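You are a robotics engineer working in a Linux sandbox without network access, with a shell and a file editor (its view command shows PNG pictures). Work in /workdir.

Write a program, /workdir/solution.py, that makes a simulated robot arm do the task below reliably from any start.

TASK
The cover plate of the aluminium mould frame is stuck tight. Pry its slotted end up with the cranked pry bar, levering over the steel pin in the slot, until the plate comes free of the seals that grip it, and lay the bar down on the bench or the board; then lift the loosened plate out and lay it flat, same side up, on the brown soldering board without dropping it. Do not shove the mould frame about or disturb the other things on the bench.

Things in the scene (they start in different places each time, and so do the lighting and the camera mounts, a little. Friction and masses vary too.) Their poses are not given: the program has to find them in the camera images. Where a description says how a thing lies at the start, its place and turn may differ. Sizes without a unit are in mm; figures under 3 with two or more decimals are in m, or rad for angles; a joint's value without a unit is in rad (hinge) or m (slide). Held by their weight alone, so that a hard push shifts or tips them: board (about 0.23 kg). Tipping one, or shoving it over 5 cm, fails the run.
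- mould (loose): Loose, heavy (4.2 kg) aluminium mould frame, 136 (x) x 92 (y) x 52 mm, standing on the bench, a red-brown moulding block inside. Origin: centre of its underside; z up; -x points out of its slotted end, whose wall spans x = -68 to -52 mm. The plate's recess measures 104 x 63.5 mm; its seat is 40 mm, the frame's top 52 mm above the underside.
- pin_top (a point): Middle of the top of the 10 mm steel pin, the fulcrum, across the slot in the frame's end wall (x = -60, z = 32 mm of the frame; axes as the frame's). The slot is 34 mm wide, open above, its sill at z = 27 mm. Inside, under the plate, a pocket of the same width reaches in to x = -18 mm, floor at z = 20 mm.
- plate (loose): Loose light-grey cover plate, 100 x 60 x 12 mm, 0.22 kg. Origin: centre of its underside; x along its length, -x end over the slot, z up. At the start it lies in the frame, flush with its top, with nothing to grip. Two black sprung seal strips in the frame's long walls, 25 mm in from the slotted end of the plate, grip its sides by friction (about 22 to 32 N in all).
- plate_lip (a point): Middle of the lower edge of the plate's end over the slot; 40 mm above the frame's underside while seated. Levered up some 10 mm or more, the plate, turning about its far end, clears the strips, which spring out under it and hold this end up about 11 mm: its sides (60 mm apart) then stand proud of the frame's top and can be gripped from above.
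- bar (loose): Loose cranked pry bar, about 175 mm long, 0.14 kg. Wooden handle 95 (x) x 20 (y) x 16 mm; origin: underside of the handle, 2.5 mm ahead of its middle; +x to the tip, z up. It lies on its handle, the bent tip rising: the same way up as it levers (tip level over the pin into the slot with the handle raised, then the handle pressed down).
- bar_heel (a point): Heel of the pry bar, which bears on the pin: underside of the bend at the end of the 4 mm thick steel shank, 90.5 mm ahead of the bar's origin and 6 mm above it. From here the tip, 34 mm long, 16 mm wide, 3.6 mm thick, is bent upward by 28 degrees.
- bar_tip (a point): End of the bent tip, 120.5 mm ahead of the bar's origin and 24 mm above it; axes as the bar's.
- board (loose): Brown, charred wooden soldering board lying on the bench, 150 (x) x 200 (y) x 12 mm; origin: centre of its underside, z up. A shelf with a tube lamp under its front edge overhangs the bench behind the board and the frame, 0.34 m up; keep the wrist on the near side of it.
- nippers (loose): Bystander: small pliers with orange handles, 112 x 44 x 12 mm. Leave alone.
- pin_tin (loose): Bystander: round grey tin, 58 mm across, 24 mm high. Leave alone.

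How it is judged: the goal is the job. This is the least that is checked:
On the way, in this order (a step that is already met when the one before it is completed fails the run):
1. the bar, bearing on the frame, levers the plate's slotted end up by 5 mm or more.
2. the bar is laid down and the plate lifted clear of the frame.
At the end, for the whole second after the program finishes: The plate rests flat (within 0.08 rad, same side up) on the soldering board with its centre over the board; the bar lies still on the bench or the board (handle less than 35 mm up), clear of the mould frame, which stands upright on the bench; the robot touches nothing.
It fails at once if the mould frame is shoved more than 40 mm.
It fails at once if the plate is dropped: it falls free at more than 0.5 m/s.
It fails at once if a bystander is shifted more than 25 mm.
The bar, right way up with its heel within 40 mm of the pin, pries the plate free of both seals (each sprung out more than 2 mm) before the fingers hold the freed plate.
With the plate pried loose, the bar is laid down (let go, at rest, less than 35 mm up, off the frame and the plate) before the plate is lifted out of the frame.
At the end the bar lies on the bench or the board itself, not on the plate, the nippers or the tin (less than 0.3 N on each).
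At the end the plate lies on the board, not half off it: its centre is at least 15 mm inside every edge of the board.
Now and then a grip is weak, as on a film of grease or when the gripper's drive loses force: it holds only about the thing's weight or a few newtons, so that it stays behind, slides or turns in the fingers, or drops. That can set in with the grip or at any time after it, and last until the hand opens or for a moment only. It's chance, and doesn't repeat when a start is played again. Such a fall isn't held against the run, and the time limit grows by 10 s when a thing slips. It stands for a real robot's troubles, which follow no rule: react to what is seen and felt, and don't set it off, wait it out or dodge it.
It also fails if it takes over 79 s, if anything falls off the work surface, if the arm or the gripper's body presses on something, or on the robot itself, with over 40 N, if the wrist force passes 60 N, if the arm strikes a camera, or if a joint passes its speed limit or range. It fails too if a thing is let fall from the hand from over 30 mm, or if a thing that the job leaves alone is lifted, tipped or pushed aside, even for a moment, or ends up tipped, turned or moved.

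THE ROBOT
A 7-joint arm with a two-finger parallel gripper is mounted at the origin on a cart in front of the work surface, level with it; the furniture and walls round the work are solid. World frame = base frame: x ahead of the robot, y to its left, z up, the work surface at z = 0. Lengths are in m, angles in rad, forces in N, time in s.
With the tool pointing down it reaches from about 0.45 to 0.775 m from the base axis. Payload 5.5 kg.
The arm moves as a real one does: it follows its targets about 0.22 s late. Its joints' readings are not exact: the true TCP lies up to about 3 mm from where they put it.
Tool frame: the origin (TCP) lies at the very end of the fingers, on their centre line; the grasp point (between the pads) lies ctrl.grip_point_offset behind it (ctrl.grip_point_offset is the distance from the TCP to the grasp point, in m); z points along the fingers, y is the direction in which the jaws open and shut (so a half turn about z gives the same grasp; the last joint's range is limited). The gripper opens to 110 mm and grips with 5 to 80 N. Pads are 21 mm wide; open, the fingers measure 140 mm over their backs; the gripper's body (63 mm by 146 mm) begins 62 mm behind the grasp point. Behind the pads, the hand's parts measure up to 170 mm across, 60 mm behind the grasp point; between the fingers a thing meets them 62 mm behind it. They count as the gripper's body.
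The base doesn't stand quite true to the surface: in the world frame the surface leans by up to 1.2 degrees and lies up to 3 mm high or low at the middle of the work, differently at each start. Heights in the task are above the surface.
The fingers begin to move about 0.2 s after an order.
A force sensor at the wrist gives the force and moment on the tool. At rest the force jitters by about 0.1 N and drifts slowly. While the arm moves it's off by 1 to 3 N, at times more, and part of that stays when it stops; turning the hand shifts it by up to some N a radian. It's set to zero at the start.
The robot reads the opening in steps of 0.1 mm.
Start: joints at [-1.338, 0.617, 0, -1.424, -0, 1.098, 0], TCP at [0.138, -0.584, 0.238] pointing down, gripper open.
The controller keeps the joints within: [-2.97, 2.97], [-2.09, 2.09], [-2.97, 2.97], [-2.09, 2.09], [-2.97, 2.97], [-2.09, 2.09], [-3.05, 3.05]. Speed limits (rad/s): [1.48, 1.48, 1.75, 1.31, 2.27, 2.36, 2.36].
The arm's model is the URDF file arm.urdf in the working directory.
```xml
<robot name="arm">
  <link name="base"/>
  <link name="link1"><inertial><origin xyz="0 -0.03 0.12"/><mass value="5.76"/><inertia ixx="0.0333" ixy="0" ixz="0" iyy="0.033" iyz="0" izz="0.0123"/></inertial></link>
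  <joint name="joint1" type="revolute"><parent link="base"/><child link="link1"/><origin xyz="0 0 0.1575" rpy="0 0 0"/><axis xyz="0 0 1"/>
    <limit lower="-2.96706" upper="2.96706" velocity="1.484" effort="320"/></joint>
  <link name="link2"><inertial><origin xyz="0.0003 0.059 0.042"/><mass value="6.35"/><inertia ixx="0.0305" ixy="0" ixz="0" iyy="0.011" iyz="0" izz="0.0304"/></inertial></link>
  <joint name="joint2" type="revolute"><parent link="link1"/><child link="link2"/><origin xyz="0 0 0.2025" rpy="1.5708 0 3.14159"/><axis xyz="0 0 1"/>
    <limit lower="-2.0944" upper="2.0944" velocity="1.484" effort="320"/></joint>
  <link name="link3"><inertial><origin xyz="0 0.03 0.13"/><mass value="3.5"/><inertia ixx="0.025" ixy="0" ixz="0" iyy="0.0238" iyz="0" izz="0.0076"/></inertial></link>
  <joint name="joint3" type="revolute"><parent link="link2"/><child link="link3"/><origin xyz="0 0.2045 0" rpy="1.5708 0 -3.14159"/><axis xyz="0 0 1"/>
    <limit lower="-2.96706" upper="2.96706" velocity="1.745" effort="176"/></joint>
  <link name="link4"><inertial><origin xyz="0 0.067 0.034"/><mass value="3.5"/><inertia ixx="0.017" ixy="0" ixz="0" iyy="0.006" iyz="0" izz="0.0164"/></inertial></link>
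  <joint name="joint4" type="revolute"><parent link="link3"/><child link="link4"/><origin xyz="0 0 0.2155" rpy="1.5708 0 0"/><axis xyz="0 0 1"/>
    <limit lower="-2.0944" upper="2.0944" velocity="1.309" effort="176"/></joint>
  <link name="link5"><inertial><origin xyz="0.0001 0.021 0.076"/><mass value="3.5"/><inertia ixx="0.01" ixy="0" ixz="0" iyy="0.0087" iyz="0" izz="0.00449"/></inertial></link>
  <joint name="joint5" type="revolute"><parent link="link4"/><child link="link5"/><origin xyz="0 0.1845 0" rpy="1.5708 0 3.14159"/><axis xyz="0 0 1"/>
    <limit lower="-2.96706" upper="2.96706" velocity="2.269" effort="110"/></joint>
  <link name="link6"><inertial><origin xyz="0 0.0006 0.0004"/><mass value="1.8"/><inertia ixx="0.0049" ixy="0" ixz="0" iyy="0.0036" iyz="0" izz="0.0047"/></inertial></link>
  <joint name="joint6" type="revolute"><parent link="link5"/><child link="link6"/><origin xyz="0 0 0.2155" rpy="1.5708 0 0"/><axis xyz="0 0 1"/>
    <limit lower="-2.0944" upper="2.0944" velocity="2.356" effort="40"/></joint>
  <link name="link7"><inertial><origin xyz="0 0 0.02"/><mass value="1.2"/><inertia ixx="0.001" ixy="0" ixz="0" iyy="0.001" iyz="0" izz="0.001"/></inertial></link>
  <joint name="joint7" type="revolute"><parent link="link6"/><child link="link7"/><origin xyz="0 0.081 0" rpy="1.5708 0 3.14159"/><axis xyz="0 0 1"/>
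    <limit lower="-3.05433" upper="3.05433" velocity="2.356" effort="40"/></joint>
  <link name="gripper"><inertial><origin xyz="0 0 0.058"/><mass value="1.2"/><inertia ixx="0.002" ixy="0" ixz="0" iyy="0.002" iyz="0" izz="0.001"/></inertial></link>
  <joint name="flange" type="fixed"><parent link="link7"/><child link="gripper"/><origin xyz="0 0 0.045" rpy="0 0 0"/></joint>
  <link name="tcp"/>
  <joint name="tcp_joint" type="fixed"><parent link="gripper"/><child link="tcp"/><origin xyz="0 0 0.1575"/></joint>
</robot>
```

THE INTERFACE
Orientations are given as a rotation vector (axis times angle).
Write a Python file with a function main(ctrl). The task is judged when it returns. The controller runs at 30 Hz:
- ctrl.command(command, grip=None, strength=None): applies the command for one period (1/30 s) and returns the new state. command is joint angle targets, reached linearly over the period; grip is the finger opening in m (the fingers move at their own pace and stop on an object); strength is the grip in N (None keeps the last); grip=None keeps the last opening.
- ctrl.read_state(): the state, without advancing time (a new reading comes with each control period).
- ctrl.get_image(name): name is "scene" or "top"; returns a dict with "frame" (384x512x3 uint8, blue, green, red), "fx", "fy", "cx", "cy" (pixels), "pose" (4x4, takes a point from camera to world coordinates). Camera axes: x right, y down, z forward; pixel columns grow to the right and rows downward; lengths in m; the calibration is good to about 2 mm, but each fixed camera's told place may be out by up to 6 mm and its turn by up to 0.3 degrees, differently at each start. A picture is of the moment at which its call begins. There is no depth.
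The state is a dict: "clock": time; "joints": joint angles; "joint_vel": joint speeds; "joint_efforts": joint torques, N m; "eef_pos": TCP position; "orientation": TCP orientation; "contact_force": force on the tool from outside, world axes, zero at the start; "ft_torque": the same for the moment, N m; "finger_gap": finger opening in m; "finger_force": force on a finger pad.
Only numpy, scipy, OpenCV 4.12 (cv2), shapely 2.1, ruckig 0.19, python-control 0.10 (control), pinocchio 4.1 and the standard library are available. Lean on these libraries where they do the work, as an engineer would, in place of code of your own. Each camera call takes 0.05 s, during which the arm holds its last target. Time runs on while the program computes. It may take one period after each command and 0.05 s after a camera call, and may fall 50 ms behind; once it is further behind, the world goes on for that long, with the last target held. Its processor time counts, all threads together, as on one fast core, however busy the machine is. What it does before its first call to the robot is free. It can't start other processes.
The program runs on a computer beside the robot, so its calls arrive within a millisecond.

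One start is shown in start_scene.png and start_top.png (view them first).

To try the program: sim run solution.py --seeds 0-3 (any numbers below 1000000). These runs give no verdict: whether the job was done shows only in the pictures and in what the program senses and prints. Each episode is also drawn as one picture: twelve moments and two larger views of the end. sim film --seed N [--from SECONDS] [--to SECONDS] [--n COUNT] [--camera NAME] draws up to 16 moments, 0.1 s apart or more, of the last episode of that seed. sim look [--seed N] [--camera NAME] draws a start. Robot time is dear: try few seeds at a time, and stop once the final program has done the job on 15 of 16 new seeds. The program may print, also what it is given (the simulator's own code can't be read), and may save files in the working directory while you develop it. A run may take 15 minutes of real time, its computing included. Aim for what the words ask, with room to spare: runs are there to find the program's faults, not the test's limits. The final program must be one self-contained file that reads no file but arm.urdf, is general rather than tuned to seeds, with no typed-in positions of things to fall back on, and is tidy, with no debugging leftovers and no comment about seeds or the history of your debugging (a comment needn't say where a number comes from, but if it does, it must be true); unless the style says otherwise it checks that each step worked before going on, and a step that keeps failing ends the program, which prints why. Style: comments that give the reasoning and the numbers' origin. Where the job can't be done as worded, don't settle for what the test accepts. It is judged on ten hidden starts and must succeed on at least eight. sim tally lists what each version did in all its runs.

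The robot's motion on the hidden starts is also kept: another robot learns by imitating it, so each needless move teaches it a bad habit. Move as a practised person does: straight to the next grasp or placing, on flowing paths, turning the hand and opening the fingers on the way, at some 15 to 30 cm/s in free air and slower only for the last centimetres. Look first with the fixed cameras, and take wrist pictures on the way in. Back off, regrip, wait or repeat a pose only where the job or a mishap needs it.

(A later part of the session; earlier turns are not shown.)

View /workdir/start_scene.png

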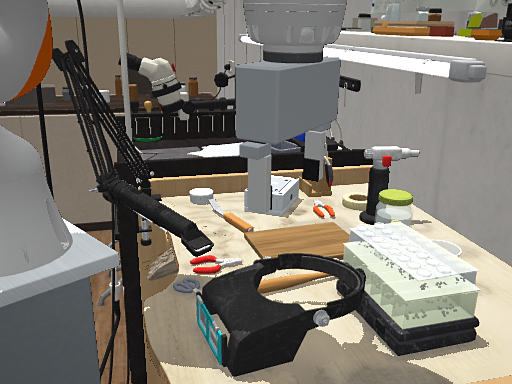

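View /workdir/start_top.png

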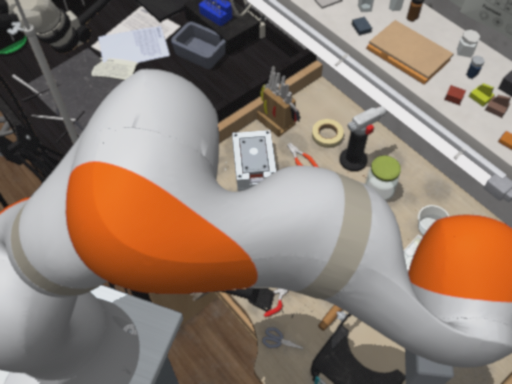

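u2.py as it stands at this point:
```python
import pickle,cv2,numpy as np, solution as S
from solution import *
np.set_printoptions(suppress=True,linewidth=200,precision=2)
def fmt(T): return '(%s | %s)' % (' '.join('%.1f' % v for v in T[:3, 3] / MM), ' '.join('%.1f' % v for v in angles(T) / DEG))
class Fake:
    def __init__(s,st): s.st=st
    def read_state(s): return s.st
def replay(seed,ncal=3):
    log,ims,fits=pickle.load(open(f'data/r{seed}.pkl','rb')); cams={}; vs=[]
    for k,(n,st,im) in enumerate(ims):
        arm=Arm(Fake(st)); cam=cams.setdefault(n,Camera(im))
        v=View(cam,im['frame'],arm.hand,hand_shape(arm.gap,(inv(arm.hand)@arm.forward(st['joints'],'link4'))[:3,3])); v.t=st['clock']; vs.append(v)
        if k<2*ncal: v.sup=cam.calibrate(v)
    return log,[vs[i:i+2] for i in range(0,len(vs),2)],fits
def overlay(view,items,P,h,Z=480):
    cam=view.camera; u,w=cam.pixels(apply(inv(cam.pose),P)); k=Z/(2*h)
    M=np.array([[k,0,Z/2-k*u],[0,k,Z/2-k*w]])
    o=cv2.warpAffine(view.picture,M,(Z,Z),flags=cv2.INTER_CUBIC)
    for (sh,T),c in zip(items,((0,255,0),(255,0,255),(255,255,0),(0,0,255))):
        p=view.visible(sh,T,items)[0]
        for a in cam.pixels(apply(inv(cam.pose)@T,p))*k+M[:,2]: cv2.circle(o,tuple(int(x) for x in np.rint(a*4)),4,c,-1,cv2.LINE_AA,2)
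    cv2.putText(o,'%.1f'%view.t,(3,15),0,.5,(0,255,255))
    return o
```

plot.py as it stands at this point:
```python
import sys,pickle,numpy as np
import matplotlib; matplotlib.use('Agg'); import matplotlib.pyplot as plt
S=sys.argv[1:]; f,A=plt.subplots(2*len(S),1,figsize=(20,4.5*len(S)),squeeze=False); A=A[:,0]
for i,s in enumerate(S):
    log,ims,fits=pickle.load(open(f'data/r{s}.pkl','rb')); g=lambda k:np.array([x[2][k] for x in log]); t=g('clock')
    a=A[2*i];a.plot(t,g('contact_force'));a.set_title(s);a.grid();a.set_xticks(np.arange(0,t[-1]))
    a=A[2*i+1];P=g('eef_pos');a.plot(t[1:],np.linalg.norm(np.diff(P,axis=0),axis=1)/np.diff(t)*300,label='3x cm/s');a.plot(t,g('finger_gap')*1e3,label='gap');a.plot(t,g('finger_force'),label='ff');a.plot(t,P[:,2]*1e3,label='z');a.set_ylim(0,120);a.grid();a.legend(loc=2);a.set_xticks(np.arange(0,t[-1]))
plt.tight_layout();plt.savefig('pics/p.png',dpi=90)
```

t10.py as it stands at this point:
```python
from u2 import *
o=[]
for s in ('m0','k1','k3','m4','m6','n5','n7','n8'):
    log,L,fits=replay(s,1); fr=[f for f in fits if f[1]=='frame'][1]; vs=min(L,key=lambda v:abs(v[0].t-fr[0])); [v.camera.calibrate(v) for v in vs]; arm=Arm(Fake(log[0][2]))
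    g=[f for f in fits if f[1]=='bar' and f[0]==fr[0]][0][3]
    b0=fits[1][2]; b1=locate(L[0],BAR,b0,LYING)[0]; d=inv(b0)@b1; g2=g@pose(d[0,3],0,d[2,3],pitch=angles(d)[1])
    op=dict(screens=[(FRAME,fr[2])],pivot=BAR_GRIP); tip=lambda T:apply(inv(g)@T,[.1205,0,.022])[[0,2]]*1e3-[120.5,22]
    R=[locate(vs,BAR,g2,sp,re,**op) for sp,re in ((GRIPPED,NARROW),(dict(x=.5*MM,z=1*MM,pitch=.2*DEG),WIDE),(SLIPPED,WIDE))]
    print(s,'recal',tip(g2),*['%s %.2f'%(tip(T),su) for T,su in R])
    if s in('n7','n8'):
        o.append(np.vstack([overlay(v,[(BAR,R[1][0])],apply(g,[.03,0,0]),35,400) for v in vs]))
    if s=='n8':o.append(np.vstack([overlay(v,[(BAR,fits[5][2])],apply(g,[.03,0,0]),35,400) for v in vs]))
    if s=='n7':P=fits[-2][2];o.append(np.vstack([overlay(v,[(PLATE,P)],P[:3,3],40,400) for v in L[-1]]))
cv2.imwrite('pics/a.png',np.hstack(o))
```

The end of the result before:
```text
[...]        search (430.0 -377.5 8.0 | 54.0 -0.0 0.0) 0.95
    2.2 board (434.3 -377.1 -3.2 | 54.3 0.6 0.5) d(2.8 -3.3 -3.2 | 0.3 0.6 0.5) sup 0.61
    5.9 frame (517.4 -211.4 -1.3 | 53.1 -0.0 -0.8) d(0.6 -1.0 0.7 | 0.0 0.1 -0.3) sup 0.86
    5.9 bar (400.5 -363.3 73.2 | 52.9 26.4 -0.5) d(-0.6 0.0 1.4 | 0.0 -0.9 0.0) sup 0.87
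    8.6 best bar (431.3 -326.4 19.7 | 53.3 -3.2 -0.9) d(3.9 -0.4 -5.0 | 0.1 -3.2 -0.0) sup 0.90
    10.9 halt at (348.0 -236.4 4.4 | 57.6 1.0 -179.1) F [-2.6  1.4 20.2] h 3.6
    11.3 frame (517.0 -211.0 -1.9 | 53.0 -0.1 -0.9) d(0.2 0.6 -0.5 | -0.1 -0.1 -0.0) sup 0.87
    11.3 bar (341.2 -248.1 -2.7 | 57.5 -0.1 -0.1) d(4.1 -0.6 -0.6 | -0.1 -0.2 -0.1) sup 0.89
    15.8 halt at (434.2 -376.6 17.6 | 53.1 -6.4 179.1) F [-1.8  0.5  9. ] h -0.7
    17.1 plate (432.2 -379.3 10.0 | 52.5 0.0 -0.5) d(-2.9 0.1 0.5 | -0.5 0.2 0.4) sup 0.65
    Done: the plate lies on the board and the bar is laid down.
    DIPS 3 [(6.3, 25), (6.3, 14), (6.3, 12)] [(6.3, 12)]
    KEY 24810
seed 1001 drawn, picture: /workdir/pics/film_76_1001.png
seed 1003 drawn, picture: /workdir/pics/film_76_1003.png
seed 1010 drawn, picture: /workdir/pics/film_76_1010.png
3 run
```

```bash
cd /workdir && sed -n 322,675p solution.py
```

```bash
cd /workdir && cat > t10.py <<'E'
from u2 import *
o=[]
for s in (1001,1010,1003,0):
    log,L,fits=replay(s,2); fr=[f[2] for f in fits if f[1]=='frame'][2]
    col=[]
    for vs in (L[0],L[3]):
      for v in vs:
        P=apply(fr,[[-.05,0,.046]])[0]; cam=v.camera; h=28; Z=336; k=Z/2/h
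        u,w=cam.pixels(apply(inv(cam.pose),P)); M=np.array([[k,0,Z/2-k*u],[0,k,Z/2-k*w]])
        im=cv2.warpAffine(v.picture,M,(Z,Z),flags=cv2.INTER_CUBIC)
        for Q,c in ((box([-50], np.linspace(-8, 8, 7), (44, 45.5, 47)),(0,255,0)),(box([-50], np.linspace(-8, 8, 7), [56]),(255,0,0))):
            for a in cam.pixels(apply(inv(cam.pose)@fr,Q*MM))*k+M[:,2]: cv2.circle(im,tuple(int(x) for x in a),1,c,-1)
        col.append(im)
    o.append(np.hstack(col))
cv2.imwrite('pics/a.png',np.vstack(o))
E
python3 t10.py
```

View /workdir/pics/a.png

```text
# ---------------------------------------------------------------- finding things by colour

CELL = 2.5 * MM  # about one pixel of the top camera
BENCH_X, BENCH_Y = np.arange(0.2, 0.72, CELL), np.arange(-0.58, 0.08, CELL)  # the bench within the arm's reach

# How things look from above: (colour, x, y, length, width in mm, weight). A wider patch of negative
# weight asks for the colour to stop at the thing's border. A clean match scores about 1.
BAR_LOOK = [("orange", 0, 0, 100, 20, 1.6), ("orange", 0, 0, 120, 44, -1.6), ("grey", 75, 0, 36, 12, 0.4)]
BOARD_LOOK = [("brown", 0, 0, 150, 200, 3.0), ("brown", 0, 0, 180, 230, -2.76)]
FRAME_LOOK = [("grey", 0, 0, 136, 92, 1.0), ("grey", 0, 0, 160, 116, -0.6), ("orange", -62, 0, 14, 30, 0.3),
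              ("spot", 0, 0, 136, 92, -1.2)] + [("spot", x, y, 7, 7, 0.15) for x, y in FRAME_SCREWS + PLATE_SCREWS]
PLATE_LOOK = [("grey", 0, 0, 100, 60, 0.5), ("orange", 0, 0, 94, 54, -1.0), ("spot", 0, 0, 94, 54, -1.2)] + [
    ("spot", x, y, 7, 7, 0.3) for x, y in PLATE_SCREWS]


def colour_maps(view, height):
    """Plan views, at the given height, of how well each cell shows each colour."""
    x, y = np.meshgrid(BENCH_X, BENCH_Y)
    uv = view.camera.pixels(apply(inv(view.camera.pose), np.dstack([x, y, np.full_like(x, height)])))
    plan = cv2.remap(view.picture, uv.astype(np.float32), None, cv2.INTER_LINEAR)
    b, g, r = cv2.split(np.log(plan.astype(np.float32) + 2))
    bench = (r - b > 0.1) & (r - b < 0.35)  # the pale wood sets the white balance
    red, warm = r - g - np.median((r - g)[bench]), r - b - np.median((r - b)[bench])
    # A spot is darker than its surroundings in every direction; a seam or a shadow's edge is not.
    spots = np.min([cv2.morphologyEx(g, cv2.MORPH_BLACKHAT, line.astype(np.uint8))
                    for line in (np.ones((1, 7)), np.ones((7, 1)), np.eye(5), np.eye(5)[::-1])], axis=0)
    maps = {"grey": np.interp(warm, (-0.14, -0.04), (1, 0)) * (plan[..., 1] > 60),
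            "brown": np.interp(red, (0.05, 0.1, 0.22, 0.3), (0, 1, 1, 0)),
            "orange": np.interp(red, (0.14, 0.26, 0.5, 0.7), (0, 1, 1, 0)),
            "spot": np.interp(spots, (0.08, 0.35), (0, 1))}
    return {colour: values.astype(np.float32) for colour, values in maps.items()}


def search(view, height, patches, yaws=range(0, 360, 6)):
    """The place and yaw, in the plane at the given height, where the patches match best, and the score."""
    maps = colour_maps(view, height)
    half = int(max(np.hypot(abs(x) + dx / 2, abs(y) + dy / 2) for _, x, y, dx, dy, _ in patches) * MM / CELL) + 1
    axis = np.arange(-half, half + 1) * CELL / MM
    templates = {}
    for colour, x, y, dx, dy, weight in patches:
        cover = np.outer(*(np.clip((d / 2 - abs(axis - c)) * MM / CELL + 0.5, 0, 1) for c, d in ((y, dy), (x, dx))))
        templates[colour] = templates.get(colour, 0) + (weight * cover / cover.sum()).astype(np.float32)
    matches = []
    for yaw in yaws:
        spin = cv2.getRotationMatrix2D((half, half), -yaw, 1)
        scores = sum(cv2.matchTemplate(maps[colour], cv2.warpAffine(template, spin, template.shape), cv2.TM_CCORR)
                     for colour, template in templates.items())
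        _, score, _, (i, j) = cv2.minMaxLoc(scores)
        matches.append((pose(BENCH_X[i + half], BENCH_Y[j + half], height, yaw * DEG), score))
    return best_of(matches)


# How a dropped thing may lie: (height of the face seen in mm, pitch, roll in degrees). Flat on the
# bench, the board or the frame, propped on the edge of one of them, or, the bar, on its side.
BAR_LIES = [(8, 0, 0), (20, 0, 0), (60, 0, 0), (15, 6, 0), (18, -12, 0), (28, -22, 0), (10, 0, 90), (10, 0, -90)]
PLATE_LIES = [(12, 0, 0), (24, 0, 0), (64, 0, 0), (18, 8, 0), (18, 0, 12), (58, 8, 0), (58, 0, 12), (36, 30, 0)]


def fallen_poses(view, seen, lies, depth):
    """Poses, either way round, that would all show a face (`depth` above the origin) where it was seen."""
    ray = view.camera.pose[:3, 3] - seen[:3, 3]
    return [pose(*ray * (height * MM - seen[2, 3]) / ray[2]) @ seen
            @ pose(yaw=half_turn, pitch=pitch * DEG, roll=roll * DEG) @ pose(z=-depth)
            for height, pitch, roll in lies for half_turn in (0, np.pi)]


# ---------------------------------------------------------------- the arm

FAST, NEAR, SLOW = 0.2, 0.08, 0.04  # mean speeds, m/s; a leg peaks at 1.5 times its mean
CREEP = 0.006  # m/s, for touching down
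TURN_RATE = 1.1  # mean, rad/s
ELBOW_LIMIT = 2.06  # 0.03 rad inside the joint's range
TOUCH, BUMP, CRASH = 3, 8, 35  # N; the sensor errs by 1 to 3 N in motion, and 40 N is the most allowed


class Arm:
    def __init__(self, ctrl):
        self.ctrl = ctrl
        self.model = pin.buildModelFromUrdf("arm.urdf")
        self.data = self.model.createData()
        self.state = ctrl.read_state()
        self.q = np.array(self.state["joints"])
        self.tare = np.zeros(3)
        self.grip_width = None  # while something is held

    @property
    def hand(self):
        return self.forward(self.state["joints"])

    @property
    def target(self):
        return self.forward(self.q)

    @property
    def gap(self):
        return self.state["finger_gap"]

    @property
    def force(self):
        return self.state["contact_force"] - self.tare

    def forward(self, q, link="tcp"):
        pin.framesForwardKinematics(self.model, self.data, np.asarray(q))
        return self.data.oMf[self.model.getFrameId(link)].homogeneous.copy()

    def solve(self, T):
        """Joint angles for a hand pose, near the present ones. Joint 3 rests, which keeps the elbow up."""
        q, tcp = self.q.copy(), self.model.getFrameId("tcp")
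        for _ in range(30):
            error = np.concatenate(difference(self.forward(q), T))
            if norm(error) < 1e-6:
                break
            J = pin.computeFrameJacobian(self.model, self.data, q, tcp, pin.LOCAL_WORLD_ALIGNED)
            J[:, 2] = 0
            step = J.T @ np.linalg.solve(J @ J.T + 1e-6 * np.eye(6), error)
            q += step / max(1, np.abs(step).max() / 0.3)
        return q

    def reaches(self, T):
        q = np.abs(self.solve(T))
        return q[3] < ELBOW_LIMIT and (q < self.model.upperPositionLimit - 0.02).all()

    def step(self, T=None, grip=None, strength=None):
        """One control period toward hand pose T, within the joints' range and 85 % of their speed."""
        if T is not None:
            limit = self.model.upperPositionLimit - 0.015
            change = np.clip(self.solve(T), -limit, limit) - self.q
            self.q = self.q + change / max(1, np.abs(change / (0.85 * PERIOD * self.model.velocityLimit)).max())
        self.state = self.ctrl.command(self.q, grip, strength)

    def path(self, legs, tool):
        """Hand poses, one a period, that take the tool (a pose in the hand) through legs of (pose, speed[, turn rate]).

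        Each leg starts while the one before is dying away, which rounds the corners and keeps the hand moving.
        """
        start = last = self.target @ tool
        plan, q, end, previous = [], self.q, 0.0, 0.0
        for goal, speed, *rate in legs:
            shift, turn = difference(last, goal)
            q_goal = self.solve(goal @ inv(tool))
            duration = max(0.4, norm(shift) / speed, norm(turn) / (rate[0] if rate else TURN_RATE),
                           np.abs((q_goal - q) / (0.48 * self.model.velocityLimit)).max())
            begin = end - 0.5 * min(previous, duration)
            plan.append((begin, duration, shift, turn))
            last, q, end, previous = goal, q_goal, begin + duration, duration
        for t in np.arange(PERIOD, end + PERIOD, PERIOD):
            T = start.copy()
            for begin, duration, shift, turn in plan:
                u = np.clip((t - begin) / duration, 0, 1)
                share = u * u * (3 - 2 * u)
                T[:3, 3] += share * shift
                T[:3, :3] = pin.exp3(share * turn) @ T[:3, :3]
            yield T @ inv(tool)

    def creep(self, depth):
        """Hand poses that go on straight down, slowly enough to touch."""
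        start = self.target
        for down in np.arange(0, depth, CREEP * PERIOD):
            yield raised(start, -down)

    def catch_up(self):
        """The last target, until the lagging arm has all but reached it."""
        for _ in range(20):
            if norm(difference(self.hand, self.target)[0]) < 1.2 * MM:
                return
            yield self.target

    def move(self, *legs, tool=pose(), creep=0.0, until=None, fingers=None):
        """Follow the legs, then creep down if asked. Returns True if the contact test until() stopped the move.

        fingers() gives the keywords of any order to the fingers on the way.
        """
        for T in itertools.chain(self.path(legs, tool), self.creep(creep), self.catch_up()):
            self.step(T, **(fingers() if fingers else {}))
            if until and until():
                self.halt()
                return True
            if norm(self.force) > CRASH:
                self.halt()
                raise Failure("the hand ran into something")
            if self.grip_width and self.gap < self.grip_width - 3 * MM:
                raise Mishap("it slipped out of the pads")
        return False

    def halt(self):
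        """Stop where the hand is now: its target runs 0.22 s ahead and would press on."""
        here = self.hand
        for _ in range(2):
            self.step(here)

    def await_fingers(self, periods):
        """Wait out the fingers' delay, then their travel."""
        for period in range(30):
            before = self.gap
            self.step()
            if period >= periods and abs(self.gap - before) < 1 * MM:
                break

    def release(self, opening):
        """Open, easing up as the fingers part so that their tips cannot drag."""
        self.grip_width = None
        for _ in range(4):
            self.step(grip=opening)
        self.step(raised(self.target, 2 * MM))
        self.await_fingers(2)

    def grip(self, width, strength):
        self.step(grip=0, strength=strength)
        self.await_fingers(7)
        if abs(self.gap - width) > 3 * MM:
            raise Mishap(f"the fingers closed to {self.gap / MM:.0f} mm, not {width / MM:.0f} mm")
        if self.state["finger_force"] < strength / 4:
            raise Mishap("the grip feels weak")
        self.grip_width = width


# ---------------------------------------------------------------- the job

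TRIES = 4
FOUND = 0.5  # least colour score, and least support, that count as finding a thing
SURE = 0.7  # support that needs no second look
FAINT = 0.4  # least support for a thing that is half hidden, or grey on grey
CLEAR_HEIGHT = 85 * MM  # of the fingertips, to pass over the frame and the raised plate (63 mm)
CARRY = 55 * MM  # the bar's heel then passes 9 mm above the frame, and any fall is short

# At the start the arm hides the work from the top camera. From these poses on the way in, both
# cameras see the work and the hand, and the wrist stays short of the shelf.
LOOKOUTS = [pose(x, y, z, yaw=90 * DEG) @ HAND_DOWN for x, y, z in ((0.43, -0.35, 0.19), (0.46, -0.35, 0.24))]

HEEL = pose(90.5 * MM, 0, 6 * MM)
BAR_GRIP = pose(17 * MM, 0, 8 * MM)  # about the balance point, so that the pads have no moment to hold
BAR_WIDTH, BAR_OPEN, BAR_FORCE = 20 * MM, 34 * MM, 60  # a narrow opening, as the tin may stand close by
PLAY, PLATE_FORCE = 9 * MM, 40  # the play is between each open finger and the plate
EASY_FORCE = 10  # for setting down: a thing that lands early slides in the pads instead of loading the wrist
PROPPED = 0.11  # rad: 11 mm over the plate's 100 mm


def plate_at(slope):
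    """Pose of the plate in the mould frame, with its far end on the seat."""
    return pose(50 * MM, 0, 40 * MM, pitch=slope) @ pose(x=-50 * MM)


def heel_at(x, z, pitch):
    """Pose of the bar's heel in the mould frame, from mm and degrees; at 28 degrees the tip is level."""
    return pose(x * MM, 0, z * MM, pitch=pitch * DEG)


OVER_SLOT = heel_at(-114, 63, 17)  # 11 mm above the frame's top
AT_SLOT = heel_at(-108, 37, 28)  # the tip is 6 mm outside the wall
OVER_PIN = heel_at(-92, 33.3, 28)  # between the pin (32) and the plate (40), erring toward the harmless pin
INSERTED = heel_at(-58.5, 33, 28)
BITING = heel_at(-58.5, 31, 20)  # 1 mm low, which the pads take up, so that the heel surely bears on the pin
LEVERED = heel_at(-57, 31, -0.5)  # the lip is 14 mm up (10 mm frees it); the handle would just clear the tin
FREEING_PITCH = 3 * DEG  # of the bar, with the lip nearly 12 mm up
EASED = heel_at(-60, 34, 17)  # off the pin, and 4 mm under the propped plate
WITHDRAWN = heel_at(-108, 36, 17)


def hand_on_bar(lean, roll=0.0):
    """The hand's pose on the bar, the lowest corner of the open fingers 4 mm above the handle's underside."""
    depth = 4 * MM - 10.5 * MM * abs(lean) - 30 * MM * abs(roll)
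    return BAR_GRIP @ pose(roll=roll) @ pose(pitch=lean) @ pose(z=-depth) @ HAND_DOWN


def squared_up(hand, thing, pivot=pose()):
    """A thing's pose in the hand once the pads have centred and aligned it."""
    T = inv(hand @ HAND_DOWN) @ thing @ pivot
    return HAND_DOWN @ pose(T[0, 3], 0, T[2, 3], pitch=angles(T)[1]) @ inv(pivot)


def attempt(what, step, recover):
    """Run a step; after a mishap, take stock and run it again."""
    for count in range(TRIES):
        try:
            if count:
                recover()
            return step()
        except Mishap as mishap:
            print(f"{what}: {mishap}")
    raise Failure(f"{what} went wrong {TRIES} times")


class Job:
    def __init__(self, ctrl):
        self.ctrl, self.arm = ctrl, Arm(ctrl)
        self.cameras = {}
        self.lookouts = itertools.cycle(LOOKOUTS)
        self.overview = None  # the pictures of the survey
        self.frame = self.bar = self.plate = self.board = None  # poses in the world
        self.bar_home = None  # where the bar lay, and so a place known to be free
        self.held = None  # the bar's pose in the hand
        self.aim = 0.0  # correction to the tip's height, learnt from a blocked insertion
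        self.pried = False
        self.wary = False  # the next thing to be gripped has fallen

    def run(self):
        attempt("finding the things", self.survey, self.cameras.clear)
        attempt("prying with the bar", self.use_bar, self.refind_bar)
        attempt("moving the plate", self.move_plate, self.refind_plate)

    # -------- looking

    def look(self, calibrate=True):
        """Pictures from both cameras, the top one first."""
        arm, views = self.arm, []
        for name in ("top", "scene"):
            arm.state = self.ctrl.read_state()
            image = self.ctrl.get_image(name)
            camera = self.cameras.setdefault(name, Camera(image))
            elbow = (inv(arm.hand) @ arm.forward(arm.state["joints"], "link4"))[:3, 3]
            views.append(View(camera, image["frame"], arm.hand, hand_shape(arm.gap, elbow)))
            if calibrate:
                camera.calibrate(views[-1])
        return views

    def look_from_afar(self):
        self.arm.move(*self.way_up(), (next(self.lookouts), FAST))
        self.arm.tare = np.array(self.arm.state["contact_force"])
        return self.look()

    def survey(self):
        self.arm.step(grip=BAR_OPEN)
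        views = self.overview = self.look_from_afar()

        def find(name, shape, height, patches, turn=360, least=FOUND):
            guess, score = search(views[0], height, patches, range(0, turn, 6))
            T, support = locate(views, shape, raised(guess, -height), LYING)
            if score < FOUND or support < least:
                raise Mishap(f"cannot make out the {name}")
            return T

        self.frame = find("mould frame", FRAME, 52 * MM, FRAME_LOOK)
        self.bar = self.bar_home = find("bar", BAR, 10 * MM, BAR_LOOK)
        self.board = find("board", BOARD, 8 * MM, BOARD_LOOK, 180, 0.3)  # clutter hides part of its outline

    def plate_is_propped(self, views):
        """The red moulding block must show under the raised lip, but not where the plate's top should be."""
        def share_at_odds(points, red):
            points = apply(self.frame, points * MM)
            seen = np.concatenate([view.is_red(points, [(FRAME, self.frame)]) for view in views])
            return np.sum(seen != red) / max(len(seen), 10)  # a few points alone prove nothing

        under_lip = box([-50], np.linspace(-8, 8, 7), (44, 45.5, 47))
        top = box(np.linspace(-30, 40, 8), np.linspace(-22, 22, 5), [56])
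        return share_at_odds(under_lip, True) < 0.5 and share_at_odds(top, False) < 0.15

    def bar_on_pin(self, views, pitches):
        """The bar's pose and support, supposing that its heel rests on the pin at about one of the pitches."""
        guesses = [self.frame @ heel_at(-57, 32, pitch) @ inv(HEEL) for pitch in pitches]
        screens = [(FRAME, self.frame), (PLATE, self.frame @ plate_at(PROPPED))]
        return locate_best(views, BAR, guesses, dict(x=2 * MM, y=1 * MM, yaw=1 * DEG, pitch=3 * DEG),
                           screens=screens, pivot=HEEL)

    def find_fallen(self, views, shape, guesses, spread, **options):
```

```text
Traceback (most recent call last):
  File "/workdir/t10.py", line 4, in <module>
    log,L,fits=replay(s,2); fr=[f[2] for f in fits if f[1]=='frame'][2]
                               ~~~~~~~~~~~~~~~~~~~~~~~~~~~~~~~~~~~~~^^^
IndexError: list index out of range
```

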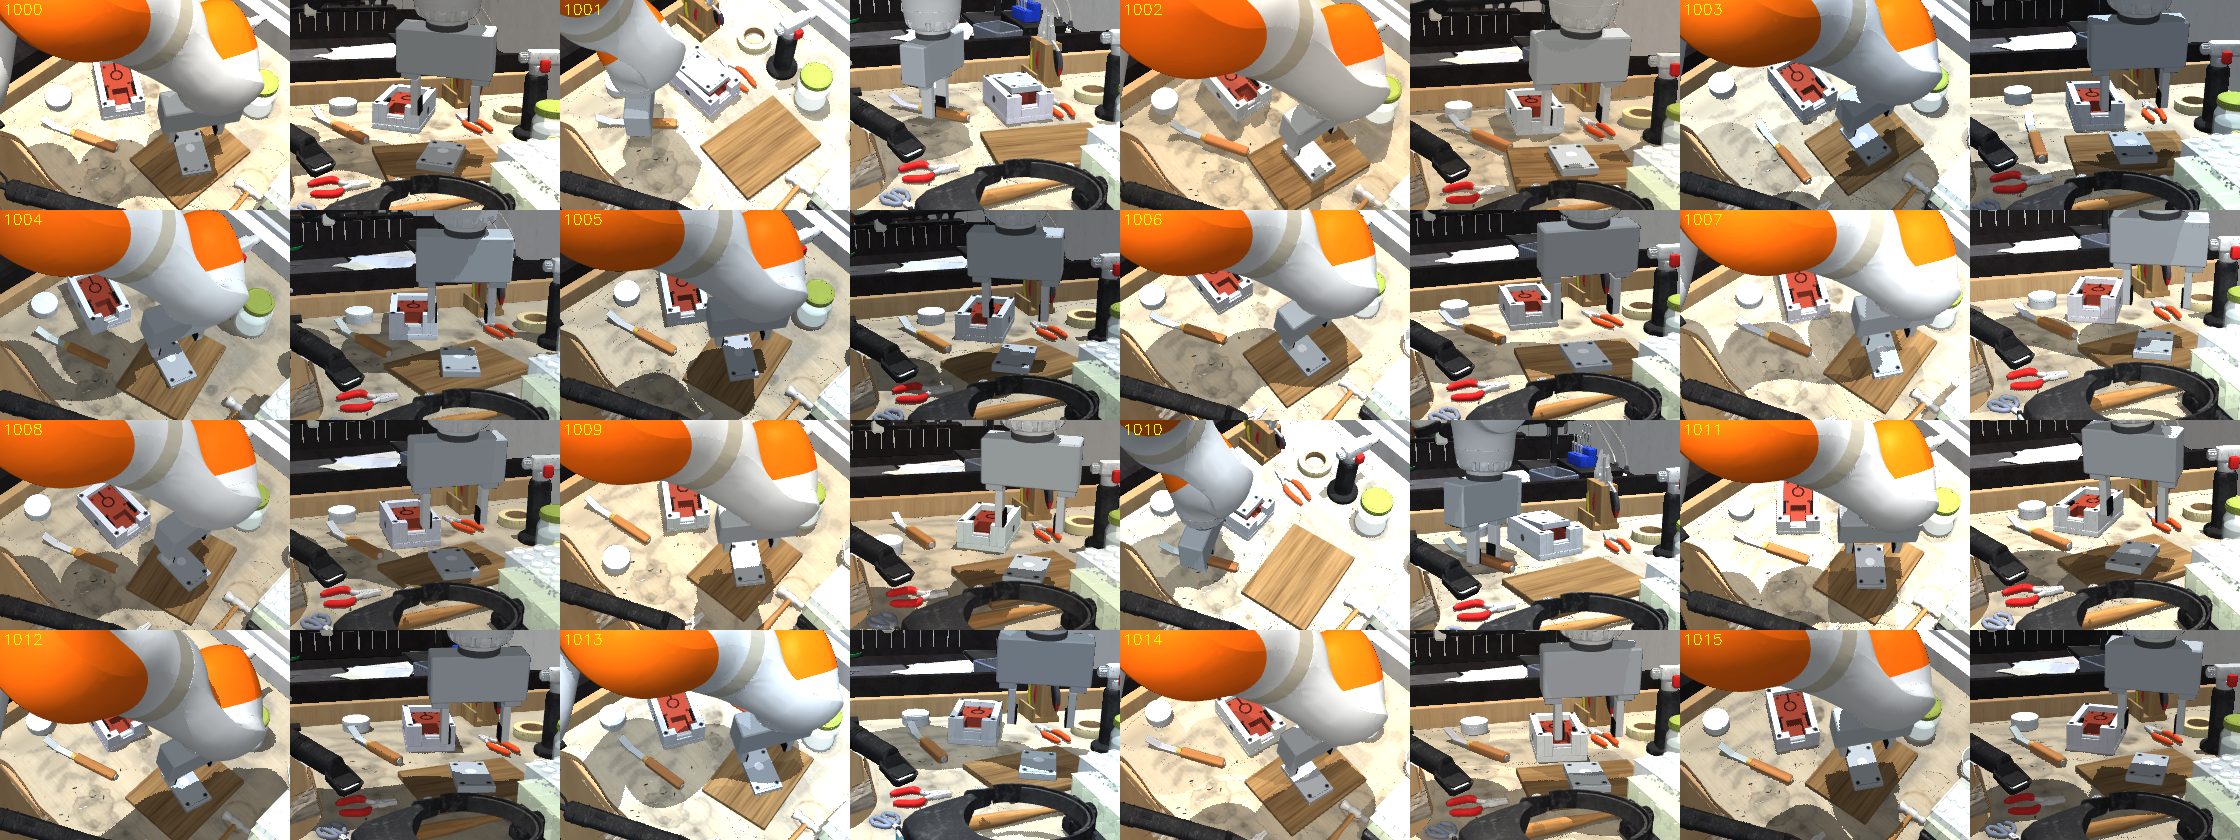

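```bash
cd /workdir && sed -i "s/(1001,1010,1003,0)/(1001,1010,1003)/" t10.py && python3 t10.py; ls data | tr '\n' ' '; python3 plot.py 1003
```

View /workdir/pics/a.png

View /workdir/pics/p.png

```text
p.pkl r0.pkl r1.pkl r10.pkl r1001.pkl r1003.pkl r1010.pkl r11.pkl r12.pkl r13.pkl r14.pkl r15.pkl r16.pkl r17.pkl r2.pkl r211.pkl r226.pkl r227.pkl r229.pkl r245.pkl r3.pkl r4.pkl r5.pkl r6.pkl r7.pkl r8.pkl rk1.pkl rk2.pkl rk3.pkl rm0.pkl rm4.pkl rm5.pkl rm6.pkl rn5.pkl rn6.pkl rn7.pkl rn8.pkl rp0.pkl rp3.pkl rp5.pkl rp7.pkl rp8.pkl s0.pkl s1.pkl s2.pkl s3.pkl s4.pkl s5.pkl s6.pkl s7.pkl s8.pkl s9.pkl
```

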